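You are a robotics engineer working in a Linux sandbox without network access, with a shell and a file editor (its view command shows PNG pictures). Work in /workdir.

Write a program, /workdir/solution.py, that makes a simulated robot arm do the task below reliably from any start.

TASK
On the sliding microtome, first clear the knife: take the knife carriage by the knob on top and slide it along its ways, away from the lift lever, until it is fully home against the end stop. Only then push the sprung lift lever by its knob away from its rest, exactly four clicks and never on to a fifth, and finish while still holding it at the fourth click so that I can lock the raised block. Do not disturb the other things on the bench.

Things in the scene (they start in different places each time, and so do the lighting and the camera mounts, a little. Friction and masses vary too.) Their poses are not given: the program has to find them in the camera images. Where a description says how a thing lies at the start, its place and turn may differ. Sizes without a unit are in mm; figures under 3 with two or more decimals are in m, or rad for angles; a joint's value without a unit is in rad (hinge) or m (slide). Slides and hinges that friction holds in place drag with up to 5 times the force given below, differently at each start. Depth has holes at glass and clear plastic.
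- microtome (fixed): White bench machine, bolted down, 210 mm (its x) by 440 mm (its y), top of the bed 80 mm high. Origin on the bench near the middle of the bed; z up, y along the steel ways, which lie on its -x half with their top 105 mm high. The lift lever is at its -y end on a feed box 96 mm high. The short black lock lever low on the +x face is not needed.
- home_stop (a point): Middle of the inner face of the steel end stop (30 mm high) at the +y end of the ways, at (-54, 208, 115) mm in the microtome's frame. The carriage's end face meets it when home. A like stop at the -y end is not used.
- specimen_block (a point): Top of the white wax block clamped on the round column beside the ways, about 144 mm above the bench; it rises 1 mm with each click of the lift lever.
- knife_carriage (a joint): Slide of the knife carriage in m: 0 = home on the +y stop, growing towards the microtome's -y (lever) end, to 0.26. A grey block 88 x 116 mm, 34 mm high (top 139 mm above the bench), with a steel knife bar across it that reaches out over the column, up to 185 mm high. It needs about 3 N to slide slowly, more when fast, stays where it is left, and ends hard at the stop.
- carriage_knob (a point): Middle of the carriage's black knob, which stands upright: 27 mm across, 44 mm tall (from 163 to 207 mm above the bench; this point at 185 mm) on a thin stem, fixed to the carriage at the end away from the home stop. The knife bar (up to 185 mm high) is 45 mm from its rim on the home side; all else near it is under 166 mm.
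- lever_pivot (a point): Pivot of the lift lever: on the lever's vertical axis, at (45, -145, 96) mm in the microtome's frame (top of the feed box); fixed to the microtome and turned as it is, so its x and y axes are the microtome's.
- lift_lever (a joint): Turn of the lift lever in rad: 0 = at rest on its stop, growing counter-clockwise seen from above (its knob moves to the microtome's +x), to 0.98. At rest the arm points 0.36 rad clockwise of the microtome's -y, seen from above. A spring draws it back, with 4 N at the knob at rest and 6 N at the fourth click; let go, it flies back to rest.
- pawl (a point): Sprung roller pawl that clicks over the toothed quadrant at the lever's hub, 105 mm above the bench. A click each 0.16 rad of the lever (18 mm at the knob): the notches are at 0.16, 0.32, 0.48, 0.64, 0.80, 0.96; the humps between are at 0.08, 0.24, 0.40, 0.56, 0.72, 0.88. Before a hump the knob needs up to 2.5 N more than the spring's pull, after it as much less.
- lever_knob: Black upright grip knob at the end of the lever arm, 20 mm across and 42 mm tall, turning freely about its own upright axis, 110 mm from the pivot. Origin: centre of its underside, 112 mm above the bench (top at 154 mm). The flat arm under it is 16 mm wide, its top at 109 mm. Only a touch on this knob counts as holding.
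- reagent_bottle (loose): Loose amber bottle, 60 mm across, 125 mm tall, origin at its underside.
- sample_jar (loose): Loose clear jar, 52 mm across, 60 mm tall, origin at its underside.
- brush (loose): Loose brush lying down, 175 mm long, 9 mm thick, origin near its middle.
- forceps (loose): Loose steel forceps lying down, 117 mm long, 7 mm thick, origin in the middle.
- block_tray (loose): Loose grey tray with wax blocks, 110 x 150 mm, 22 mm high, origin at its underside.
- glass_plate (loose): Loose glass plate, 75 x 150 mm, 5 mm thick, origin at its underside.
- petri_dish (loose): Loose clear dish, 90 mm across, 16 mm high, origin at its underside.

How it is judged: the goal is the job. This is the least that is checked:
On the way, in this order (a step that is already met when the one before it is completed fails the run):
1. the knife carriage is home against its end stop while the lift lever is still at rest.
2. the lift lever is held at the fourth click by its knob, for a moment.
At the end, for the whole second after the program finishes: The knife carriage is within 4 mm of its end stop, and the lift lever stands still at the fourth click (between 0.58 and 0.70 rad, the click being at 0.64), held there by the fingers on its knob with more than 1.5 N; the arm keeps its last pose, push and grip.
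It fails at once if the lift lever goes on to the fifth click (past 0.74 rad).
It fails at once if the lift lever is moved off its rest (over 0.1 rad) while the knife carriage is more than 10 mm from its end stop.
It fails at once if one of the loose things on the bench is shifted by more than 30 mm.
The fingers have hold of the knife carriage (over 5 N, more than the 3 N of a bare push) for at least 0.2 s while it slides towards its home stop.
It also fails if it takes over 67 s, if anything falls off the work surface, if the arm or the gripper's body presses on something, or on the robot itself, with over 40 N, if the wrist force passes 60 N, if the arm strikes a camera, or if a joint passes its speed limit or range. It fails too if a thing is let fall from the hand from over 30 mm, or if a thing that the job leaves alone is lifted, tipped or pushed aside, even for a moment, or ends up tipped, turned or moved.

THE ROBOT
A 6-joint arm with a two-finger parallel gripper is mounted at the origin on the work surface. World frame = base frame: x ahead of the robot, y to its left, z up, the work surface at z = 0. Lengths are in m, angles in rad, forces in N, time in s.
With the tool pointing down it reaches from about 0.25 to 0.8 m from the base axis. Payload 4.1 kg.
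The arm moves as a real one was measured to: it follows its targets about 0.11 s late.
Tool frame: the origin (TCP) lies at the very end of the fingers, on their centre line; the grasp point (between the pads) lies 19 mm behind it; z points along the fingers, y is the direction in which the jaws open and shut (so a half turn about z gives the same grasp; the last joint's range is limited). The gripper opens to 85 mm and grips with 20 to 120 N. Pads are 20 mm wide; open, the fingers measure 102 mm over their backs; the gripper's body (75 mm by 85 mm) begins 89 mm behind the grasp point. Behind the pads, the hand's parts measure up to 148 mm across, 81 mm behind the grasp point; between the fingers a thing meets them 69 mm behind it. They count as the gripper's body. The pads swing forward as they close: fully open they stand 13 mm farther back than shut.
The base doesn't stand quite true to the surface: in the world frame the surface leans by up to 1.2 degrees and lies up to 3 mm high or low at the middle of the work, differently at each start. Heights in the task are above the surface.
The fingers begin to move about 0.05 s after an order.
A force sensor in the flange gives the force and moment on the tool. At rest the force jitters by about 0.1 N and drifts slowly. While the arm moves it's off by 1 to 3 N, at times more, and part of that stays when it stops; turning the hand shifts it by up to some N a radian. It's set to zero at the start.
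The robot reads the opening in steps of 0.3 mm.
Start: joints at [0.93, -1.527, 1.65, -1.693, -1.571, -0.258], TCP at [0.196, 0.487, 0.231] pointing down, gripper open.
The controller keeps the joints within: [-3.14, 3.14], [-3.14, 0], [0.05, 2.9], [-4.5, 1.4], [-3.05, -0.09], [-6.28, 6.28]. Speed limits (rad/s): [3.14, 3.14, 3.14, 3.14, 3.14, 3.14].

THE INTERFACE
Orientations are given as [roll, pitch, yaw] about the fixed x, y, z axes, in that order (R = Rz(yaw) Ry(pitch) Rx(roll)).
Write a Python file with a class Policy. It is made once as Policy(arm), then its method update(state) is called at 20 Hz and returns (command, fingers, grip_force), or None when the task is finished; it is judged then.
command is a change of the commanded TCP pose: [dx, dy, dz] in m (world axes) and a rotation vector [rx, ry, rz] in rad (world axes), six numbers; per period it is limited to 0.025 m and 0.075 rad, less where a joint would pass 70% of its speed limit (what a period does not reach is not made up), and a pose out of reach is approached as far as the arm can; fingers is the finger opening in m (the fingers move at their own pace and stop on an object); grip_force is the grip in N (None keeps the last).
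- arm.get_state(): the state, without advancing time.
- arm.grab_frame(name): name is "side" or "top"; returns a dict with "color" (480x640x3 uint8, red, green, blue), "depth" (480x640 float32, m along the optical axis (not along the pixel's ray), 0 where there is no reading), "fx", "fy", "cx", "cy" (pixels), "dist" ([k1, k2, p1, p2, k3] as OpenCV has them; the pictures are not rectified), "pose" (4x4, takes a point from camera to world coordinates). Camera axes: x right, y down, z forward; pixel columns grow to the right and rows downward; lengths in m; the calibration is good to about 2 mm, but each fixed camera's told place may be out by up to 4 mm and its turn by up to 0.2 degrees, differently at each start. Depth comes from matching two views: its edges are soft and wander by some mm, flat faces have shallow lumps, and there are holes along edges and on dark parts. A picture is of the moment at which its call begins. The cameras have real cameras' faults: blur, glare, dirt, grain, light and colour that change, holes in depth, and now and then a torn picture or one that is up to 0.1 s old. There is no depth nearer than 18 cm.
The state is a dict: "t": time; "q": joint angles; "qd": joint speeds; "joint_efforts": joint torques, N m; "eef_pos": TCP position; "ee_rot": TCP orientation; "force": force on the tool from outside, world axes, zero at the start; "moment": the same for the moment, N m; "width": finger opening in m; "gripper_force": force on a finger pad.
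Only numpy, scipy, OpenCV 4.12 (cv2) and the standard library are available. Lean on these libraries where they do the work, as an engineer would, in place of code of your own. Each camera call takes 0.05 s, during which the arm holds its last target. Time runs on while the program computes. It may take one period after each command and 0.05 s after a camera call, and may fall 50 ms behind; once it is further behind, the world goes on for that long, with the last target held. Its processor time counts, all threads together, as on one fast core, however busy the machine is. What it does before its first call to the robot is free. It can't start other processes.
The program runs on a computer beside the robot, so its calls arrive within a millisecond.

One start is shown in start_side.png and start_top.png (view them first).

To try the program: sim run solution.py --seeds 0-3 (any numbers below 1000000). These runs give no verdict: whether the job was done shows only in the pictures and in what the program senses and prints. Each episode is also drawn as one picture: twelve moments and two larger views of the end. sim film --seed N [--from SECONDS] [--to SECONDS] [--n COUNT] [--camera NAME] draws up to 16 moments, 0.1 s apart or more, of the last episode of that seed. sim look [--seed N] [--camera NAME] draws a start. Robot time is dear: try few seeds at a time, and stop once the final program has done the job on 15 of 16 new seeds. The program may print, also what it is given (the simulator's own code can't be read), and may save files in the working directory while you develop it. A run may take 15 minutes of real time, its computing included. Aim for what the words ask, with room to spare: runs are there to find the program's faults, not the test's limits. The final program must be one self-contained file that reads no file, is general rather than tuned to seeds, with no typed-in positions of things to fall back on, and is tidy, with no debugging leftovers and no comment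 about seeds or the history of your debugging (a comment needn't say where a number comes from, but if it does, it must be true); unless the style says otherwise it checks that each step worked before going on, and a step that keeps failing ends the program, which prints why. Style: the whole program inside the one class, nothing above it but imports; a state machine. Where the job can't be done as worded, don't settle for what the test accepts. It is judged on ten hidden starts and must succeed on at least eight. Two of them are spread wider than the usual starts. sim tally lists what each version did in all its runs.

View /workdir/start_side.png

View /workdir/start_top.png

```bash
cd /workdir; ls -la; sim --help; sim run --help; sim look --help; nproc; python3 -c "import matplotlib; print(matplotlib.__version__)"
```

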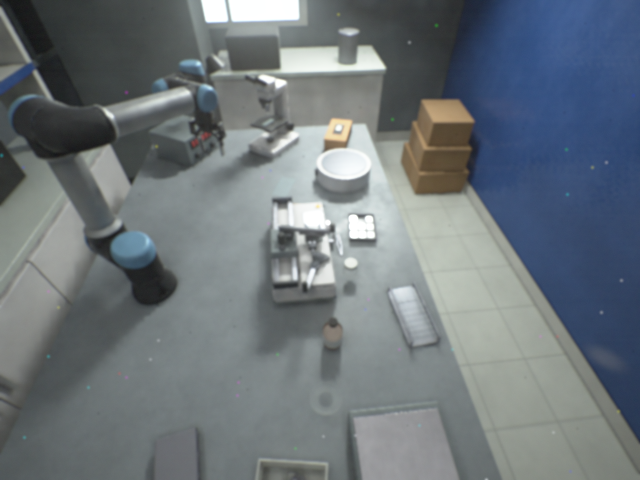

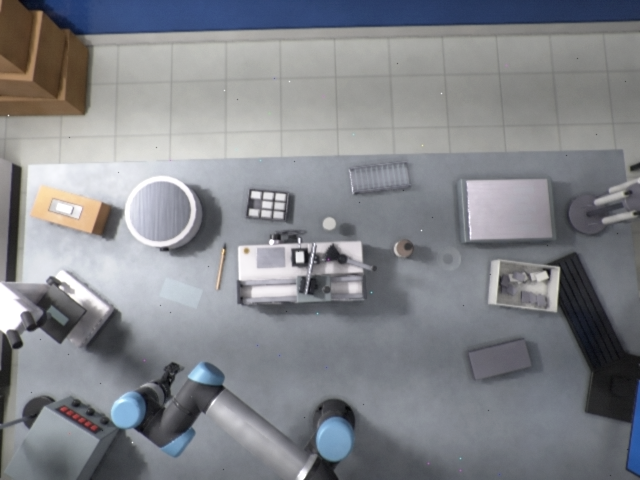

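```text
total 684
drwxr-xr-x  3 agent agent   4096 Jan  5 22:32 .
drwxr-xr-x 23 root  root    4096 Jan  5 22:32 ..
drwxr-xr-x  2 agent agent   4096 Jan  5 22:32 pics
-rw-r--r--  1 agent agent 324574 Jan  1  1970 start_side.png
-rw-r--r--  1 agent agent 358501 Jan  1  1970 start_top.png
usage: sim [-h] {run,look,film,tally} ...

positional arguments:
  {run,look,film,tally}

options:
  -h, --help            show this help message and exit
usage: sim run [-h] [--seeds SEEDS] [--film] program

positional arguments:
  program

options:
  -h, --help     show this help message and exit
  --seeds SEEDS
  --film
usage: sim look [-h] [--seed SEED] [--camera CAMERA]

options:
  -h, --help       show this help message and exit
  --seed SEED
  --camera CAMERA
4
Traceback (most recent call last):
  File "<string>", line 1, in <module>
    import matplotlib; print(matplotlib.__version__)
    ^^^^^^^^^^^^^^^^^
ModuleNotFoundError: No module named 'matplotlib'
```

```bash
cd /workdir; mkdir -p data; cat > cap.py <<'E'
import numpy as np, pickle, time, os
class Policy:
    def __init__(s, arm): s.arm=arm
    def update(s, st):
        F={n:[] for n in ('top','side')}
        for i in range(8):
            for n in F: F[n].append(s.arm.grab_frame(n))
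        key='%.5f'%F['top'][0]['pose'][0][3]
        pickle.dump((F,st),open('data/c_%s.pkl'%key,'wb'))
        print(key, st)
        for n in F: print({k:v for k,v in F[n][0].items() if k not in('color','depth')})
        return None
E
time sim run cap.py --seeds 0-5; ls -la data pics
```

```text
seed 0: ran (2.1 s)
  peaks (forces smoothed over 0.04 s; joint_speed as a share of its limit): {'wrist_N': 0.03, 'joint_speed': 0.0}
  printed:
    0.45319 {'t': 0.0, 'q': array([ 0.929904, -1.527096,  1.649604, -1.6932  , -1.5708  , -0.258108]), 'qd': array([ 4.05695107e-04, -1.62707288e-04, -7.81051248e-04, -1.34154872e-04,
           -1.06402940e-03, -2.54045561e-06]), 'joint_efforts': array([-1.45261467e-02, -2.50938577e+01, -2.29237608e+01, -2.54094900e+00,
           -1.17634010e-02,  1.35661667e-02]), 'eef_pos': array([0.19608909, 0.48698982, 0.23115472]), 'ee_rot': array([-3.14156958e+00,  1.01808525e-04,  1.18801200e+00]), 'force': array([0., 0., 0.]), 'moment': array([-7.61587444e-05, -1.07157786e-03,  6.48208594e-04]), 'gripper_force': 0.0, 'width': 0.08532400000000001}
    {'fx': 432.33, 'fy': 431.8, 'cx': 318.2, 'cy': 241.64, 'dist': array([-5.351e-02,  6.217e-02,  3.000e-05,  8.800e-04, -2.040e-02]), 'pose': array([[-0.00591938, -0.99350189,  0.11366162,  0.45318962],
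           [-0.99993476,  0.00699118,  0.00903347,  0.00996917],
           [-0.0097694 , -0.11360074, -0.99347845,  1.57486592],
           [ 0.        ,  0.        ,  0.        ,  1.        ]])}
    {'fx': 334.8571428571429, 'fy': 334.8571428571429, 'cx': 323.7857142857143, 'cy': 239.5, 'dist': array([-0.0212,  0.    ,  0.    ,  0.    ,  0.    ]), 'pose': array([[ 0.99411229, -0.07258353,  0.08045117,  0.52973083],
           [-0.1082324 , -0.70045244,  0.70544464, -0.7780255 ],
           [ 0.00514856, -0.7099986 , -0.70418426,  0.93132785],
           [ 0.        ,  0.        ,  0.        ,  1.        ]])}
seed 1: ran (2.1 s)
  peaks (forces smoothed over 0.04 s; joint_speed as a share of its limit): {'wrist_N': 0.02, 'joint_speed': 0.0}
  printed:
    0.46318 {'t': 0.0, 'q': array([ 0.929904, -1.527096,  1.649604, -1.6932  , -1.5708  , -0.258096]), 'qd': array([ 3.48032798e-05,  4.13222211e-04, -2.24225377e-04, -7.33211657e-04,
            1.47791574e-03,  1.91096612e-04]), 'joint_efforts': array([-4.65573297e-01, -2.43394321e+01, -2.29869453e+01, -2.56852677e+00,
            1.63581128e-02,  3.16781440e-02]), 'eef_pos': array([0.19608909, 0.48698982, 0.23115472]), 'ee_rot': array([-3.14156958e+00,  1.01808801e-04,  1.18800000e+00]), 'force': array([0., 0., 0.]), 'moment': array([0.0124202 , 0.00827965, 0.00468007]), 'gripper_force': 0.0, 'width': 0.08532400000000001}
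    {'fx': 432.33, 'fy': 431.8, 'cx': 318.2, 'cy': 241.64, 'dist': array([-5.351e-02,  6.217e-02,  3.000e-05,  8.800e-04, -2.040e-02]), 'pose': array([[-2.04801992e-02, -9.94422889e-01,  1.03458586e-01,
             4.63180409e-01],
           [-9.99790246e-01,  2.03870484e-02, -1.95784455e-03,
             3.87510523e-02],
           [-1.62289771e-04, -1.03476982e-01, -9.94631835e-01,
             1.59817158e+00],
           [ 0.00000000e+00,  0.00000000e+00,  0.00000000e+00,
             1.00000000e+00]])}
    {'fx': 334.8571428571429, 'fy': 334.8571428571429, 'cx': 323.7857142857143, 'cy': 239.5, 'dist': array([-0.0212,  0.    ,  0.    ,  0.    ,  0.    ]), 'pose': array([[ 0.99060306, -0.1198507 ,  0.06588921,  0.54436422],
           [-0.13205211, -0.71271452,  0.68891237, -0.75168653],
           [-0.03560643, -0.69113951, -0.72184372,  0.95485176],
           [ 0.        ,  0.        ,  0.        ,  1.        ]])}
seed 2: ran (2.1 s)
  peaks (forces smoothed over 0.04 s; joint_speed as a share of its limit): {'wrist_N': 0.02, 'joint_speed': 0.0}
  printed:
    0.44061 {'t': 0.0, 'q': array([ 0.929904, -1.527096,  1.649604, -1.6932  , -1.5708  , -0.258096]), 'qd': array([-0.00038563, -0.00054147,  0.00058238,  0.00037572,  0.00058942,
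           -0.0004056 ]), 'joint_efforts': array([ 9.37304450e-02, -2.53521864e+01, -2.29050438e+01, -2.53383491e+00,
           -6.08070317e-03, -2.44687047e-02]), 'eef_pos': array([0.19608909, 0.48698982, 0.23115472]), 'ee_rot': array([-3.14156958e+00,  1.01808801e-04,  1.18800000e+00]), 'force': array([0., 0., 0.]), 'moment': array([-0.00019066,  0.00180438,  0.00136067]), 'gripper_force': 0.0, 'width': 0.08532400000000001}
    {'fx': 432.33, 'fy': 431.8, 'cx': 318.2, 'cy': 241.64, 'dist': array([-5.351e-02,  6.217e-02,  3.000e-05,  8.800e-04, -2.040e-02]), 'pose': array([[ 0.01239362, -0.99267311,  0.12019358,  0.44060702],
           [-0.99989176, -0.01325653, -0.00638233,  0.03223194],
           [ 0.00792891, -0.12010147, -0.99272996,  1.59918553],
           [ 0.        ,  0.        ,  0.        ,  1.        ]])}
    {'fx': 334.8571428571429, 'fy': 334.8571428571429, 'cx': 323.7857142857143, 'cy': 239.5, 'dist': array([-0.0212,  0.    ,  0.    ,  0.    ,  0.    ]), 'pose': array([[ 0.9915603 , -0.08724807,  0.09589552,  0.52165883],
           [-0.12926185, -0.72223585,  0.67946063, -0.76433037],
           [ 0.00997756, -0.68612182, -0.72741824,  0.96280608],
           [ 0.        ,  0.        ,  0.        ,  1.        ]])}
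seed 3: ran (2.1 s)
  peaks (forces smoothed over 0.04 s; joint_speed as a share of its limit): {'wrist_N': 0.04, 'joint_speed': 0.0}
  printed:
    0.42885 {'t': 0.0, 'q': array([ 0.929904, -1.527096,  1.649604, -1.6932  , -1.5708  , -0.258096]), 'qd': array([-0.00037047,  0.0002451 , -0.00122384,  0.00130468, -0.00065523,
           -0.00015264]), 'joint_efforts': array([ 5.66121779e-01, -2.55337078e+01, -2.28977925e+01, -2.49037203e+00,
            4.03225593e-02, -4.84837379e-03]), 'eef_pos': array([0.19608909, 0.48698982, 0.23115472]), 'ee_rot': array([-3.14156958e+00,  1.01808801e-04,  1.18800000e+00]), 'force': array([0., 0., 0.]), 'moment': array([-0.00977773,  0.00153146,  0.00745381]), 'gripper_force': 0.0, 'width': 0.08532400000000001}
    {'fx': 432.33, 'fy': 431.8, 'cx': 318.2, 'cy': 241.64, 'dist': array([-5.351e-02,  6.217e-02,  3.000e-05,  8.800e-04, -2.040e-02]), 'pose': array([[ 0.02343242, -0.99325164,  0.11358741,  0.42885058],
           [-0.99965976, -0.02197699,  0.01404877,  0.02911407],
           [-0.01145765, -0.11387796, -0.99342868,  1.59368708],
           [ 0.        ,  0.        ,  0.        ,  1.        ]])}
    {'fx': 334.8571428571429, 'fy': 334.8571428571429, 'cx': 323.7857142857143, 'cy': 239.5, 'dist': array([-0.0212,  0.    ,  0.    ,  0.    ,  0.    ]), 'pose': array([[ 0.99251625, -0.06693289,  0.10213462,  0.49047975],
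           [-0.11928908, -0.71026446,  0.69375392, -0.75104103],
           [ 0.02610764, -0.70074559, -0.71293339,  0.92828213],
           [ 0.        ,  0.        ,  0.        ,  1.        ]])}
seed 4: ran (2.1 s)
  peaks (forces smoothed over 0.04 s; joint_speed as a share of its limit): {'wrist_N': 0.05, 'joint_speed': 0.0}
  printed:
    0.45767 {'t': 0.0, 'q': array([ 0.929904, -1.527096,  1.649604, -1.6932  , -1.5708  , -0.258096]), 'qd': array([-1.14176332e-04,  2.16840168e-04, -8.61021798e-05, -7.99580534e-04,
           -2.19460924e-04,  2.91315977e-04]), 'joint_efforts': array([-3.31443398e-01, -2.44358553e+01, -2.30102935e+01, -2.55927141e+00,
           -3.94891791e-02, -1.85581585e-02]), 'eef_pos': array([0.19608909, 0.48698982, 0.23115472]), 'ee_rot': array([-3.14156958e+00,  1.01808801e-04,  1.18800000e+00]), 'force': array([0., 0., 0.]), 'moment': array([ 0.00173449, -0.00324408,  0.0151807 ]), 'gripper_force': 0.0, 'width': 0.08532400000000001}
    {'fx': 432.33, 'fy': 431.8, 'cx': 318.2, 'cy': 241.64, 'dist': array([-5.351e-02,  6.217e-02,  3.000e-05,  8.800e-04, -2.040e-02]), 'pose': array([[ 0.01443752, -0.99352751,  0.11267047,  0.45766532],
           [-0.99985183, -0.01328849,  0.01094249,  0.03060874],
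           [-0.00937444, -0.11281176, -0.99357215,  1.6025022 ],
           [ 0.        ,  0.        ,  0.        ,  1.        ]])}
    {'fx': 334.8571428571429, 'fy': 334.8571428571429, 'cx': 323.7857142857143, 'cy': 239.5, 'dist': array([-0.0212,  0.    ,  0.    ,  0.    ,  0.    ]), 'pose': array([[ 0.99804627, -0.05232121,  0.03414873,  0.55536676],
           [-0.06141264, -0.72095931,  0.6902508 , -0.77688572],
           [-0.01149492, -0.6909994 , -0.72276393,  0.97372306],
           [ 0.        ,  0.        ,  0.        ,  1.        ]])}
seed 5: ran (2.1 s)
  peaks (forces smoothed over 0.04 s; joint_speed as a share of its limit): {'wrist_N': 0.02, 'joint_speed': 0.0}
  printed:
    0.44804 {'t': 0.0, 'q': array([ 0.929904, -1.527096,  1.649604, -1.6932  , -1.5708  , -0.258108]), 'qd': array([ 2.52680635e-04,  8.29209422e-04, -3.88110296e-04, -4.26704431e-04,
            1.07052809e-05, -1.43809701e-04]), 'joint_efforts': array([-2.94653946e-02, -2.54527768e+01, -2.29453135e+01, -2.50430541e+00,
           -5.42776870e-02,  1.58318749e-02]), 'eef_pos': array([0.19608909, 0.48698982, 0.23115472]), 'ee_rot': array([-3.14156958e+00,  1.01808525e-04,  1.18801200e+00]), 'force': array([0., 0., 0.]), 'moment': array([-0.01460977, -0.00513842, -0.00124642]), 'gripper_force': 0.0, 'width': 0.08532400000000001}
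    {'fx': 432.33, 'fy': 431.8, 'cx': 318.2, 'cy': 241.64, 'dist': array([-5.351e-02,  6.217e-02,  3.000e-05,  8.800e-04, -2.040e-02]), 'pose': array([[-0.01474933, -0.99394956,  0.1088427 ,  0.4480412 ],
           [-0.99988193,  0.01513091,  0.00268064,  0.02165164],
           [-0.00431131, -0.10879031, -0.99405537,  1.58485188],
           [ 0.        ,  0.        ,  0.        ,  1.        ]])}
    {'fx': 334.8571428571429, 'fy': 334.8571428571429, 'cx': 323.7857142857143, 'cy': 239.5, 'dist': array([-0.0212,  0.    ,  0.    ,  0.    ,  0.    ]), 'pose': array([[ 0.98986624, -0.11324571,  0.08567512,  0.51234062],
           [-0.1404356 , -0.6913032 ,  0.70878609, -0.77138698],
           [-0.0210395 , -0.71363526, -0.70020144,  0.94119154],
           [ 0.        ,  0.        ,  0.        ,  1.        ]])}
6 run
data:
total 201656
drwxr-xr-x 2 agent agent     4096 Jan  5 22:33 .
drwxr-xr-x 4 agent agent     4096 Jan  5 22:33 ..
-rw-r--r-- 1 agent agent 34413299 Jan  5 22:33 c_0.42885.pkl
-rw-r--r-- 1 agent agent 34413299 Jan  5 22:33 c_0.44061.pkl
-rw-r--r-- 1 agent agent 34413299 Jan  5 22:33 c_0.44804.pkl
-rw-r--r-- 1 agent agent 34413299 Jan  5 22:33 c_0.45319.pkl
-rw-r--r-- 1 agent agent 34413299 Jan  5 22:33 c_0.45767.pkl
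-rw-r--r-- 1 agent agent 34413299 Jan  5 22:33 c_0.46318.pkl

pics:
total 8
drwxr-xr-x 2 agent agent 4096 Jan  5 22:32 .
drwxr-xr-x 4 agent agent 4096 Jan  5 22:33 ..

real	0m18.844s
user	0m0.017s
sys	0m0.008s
```

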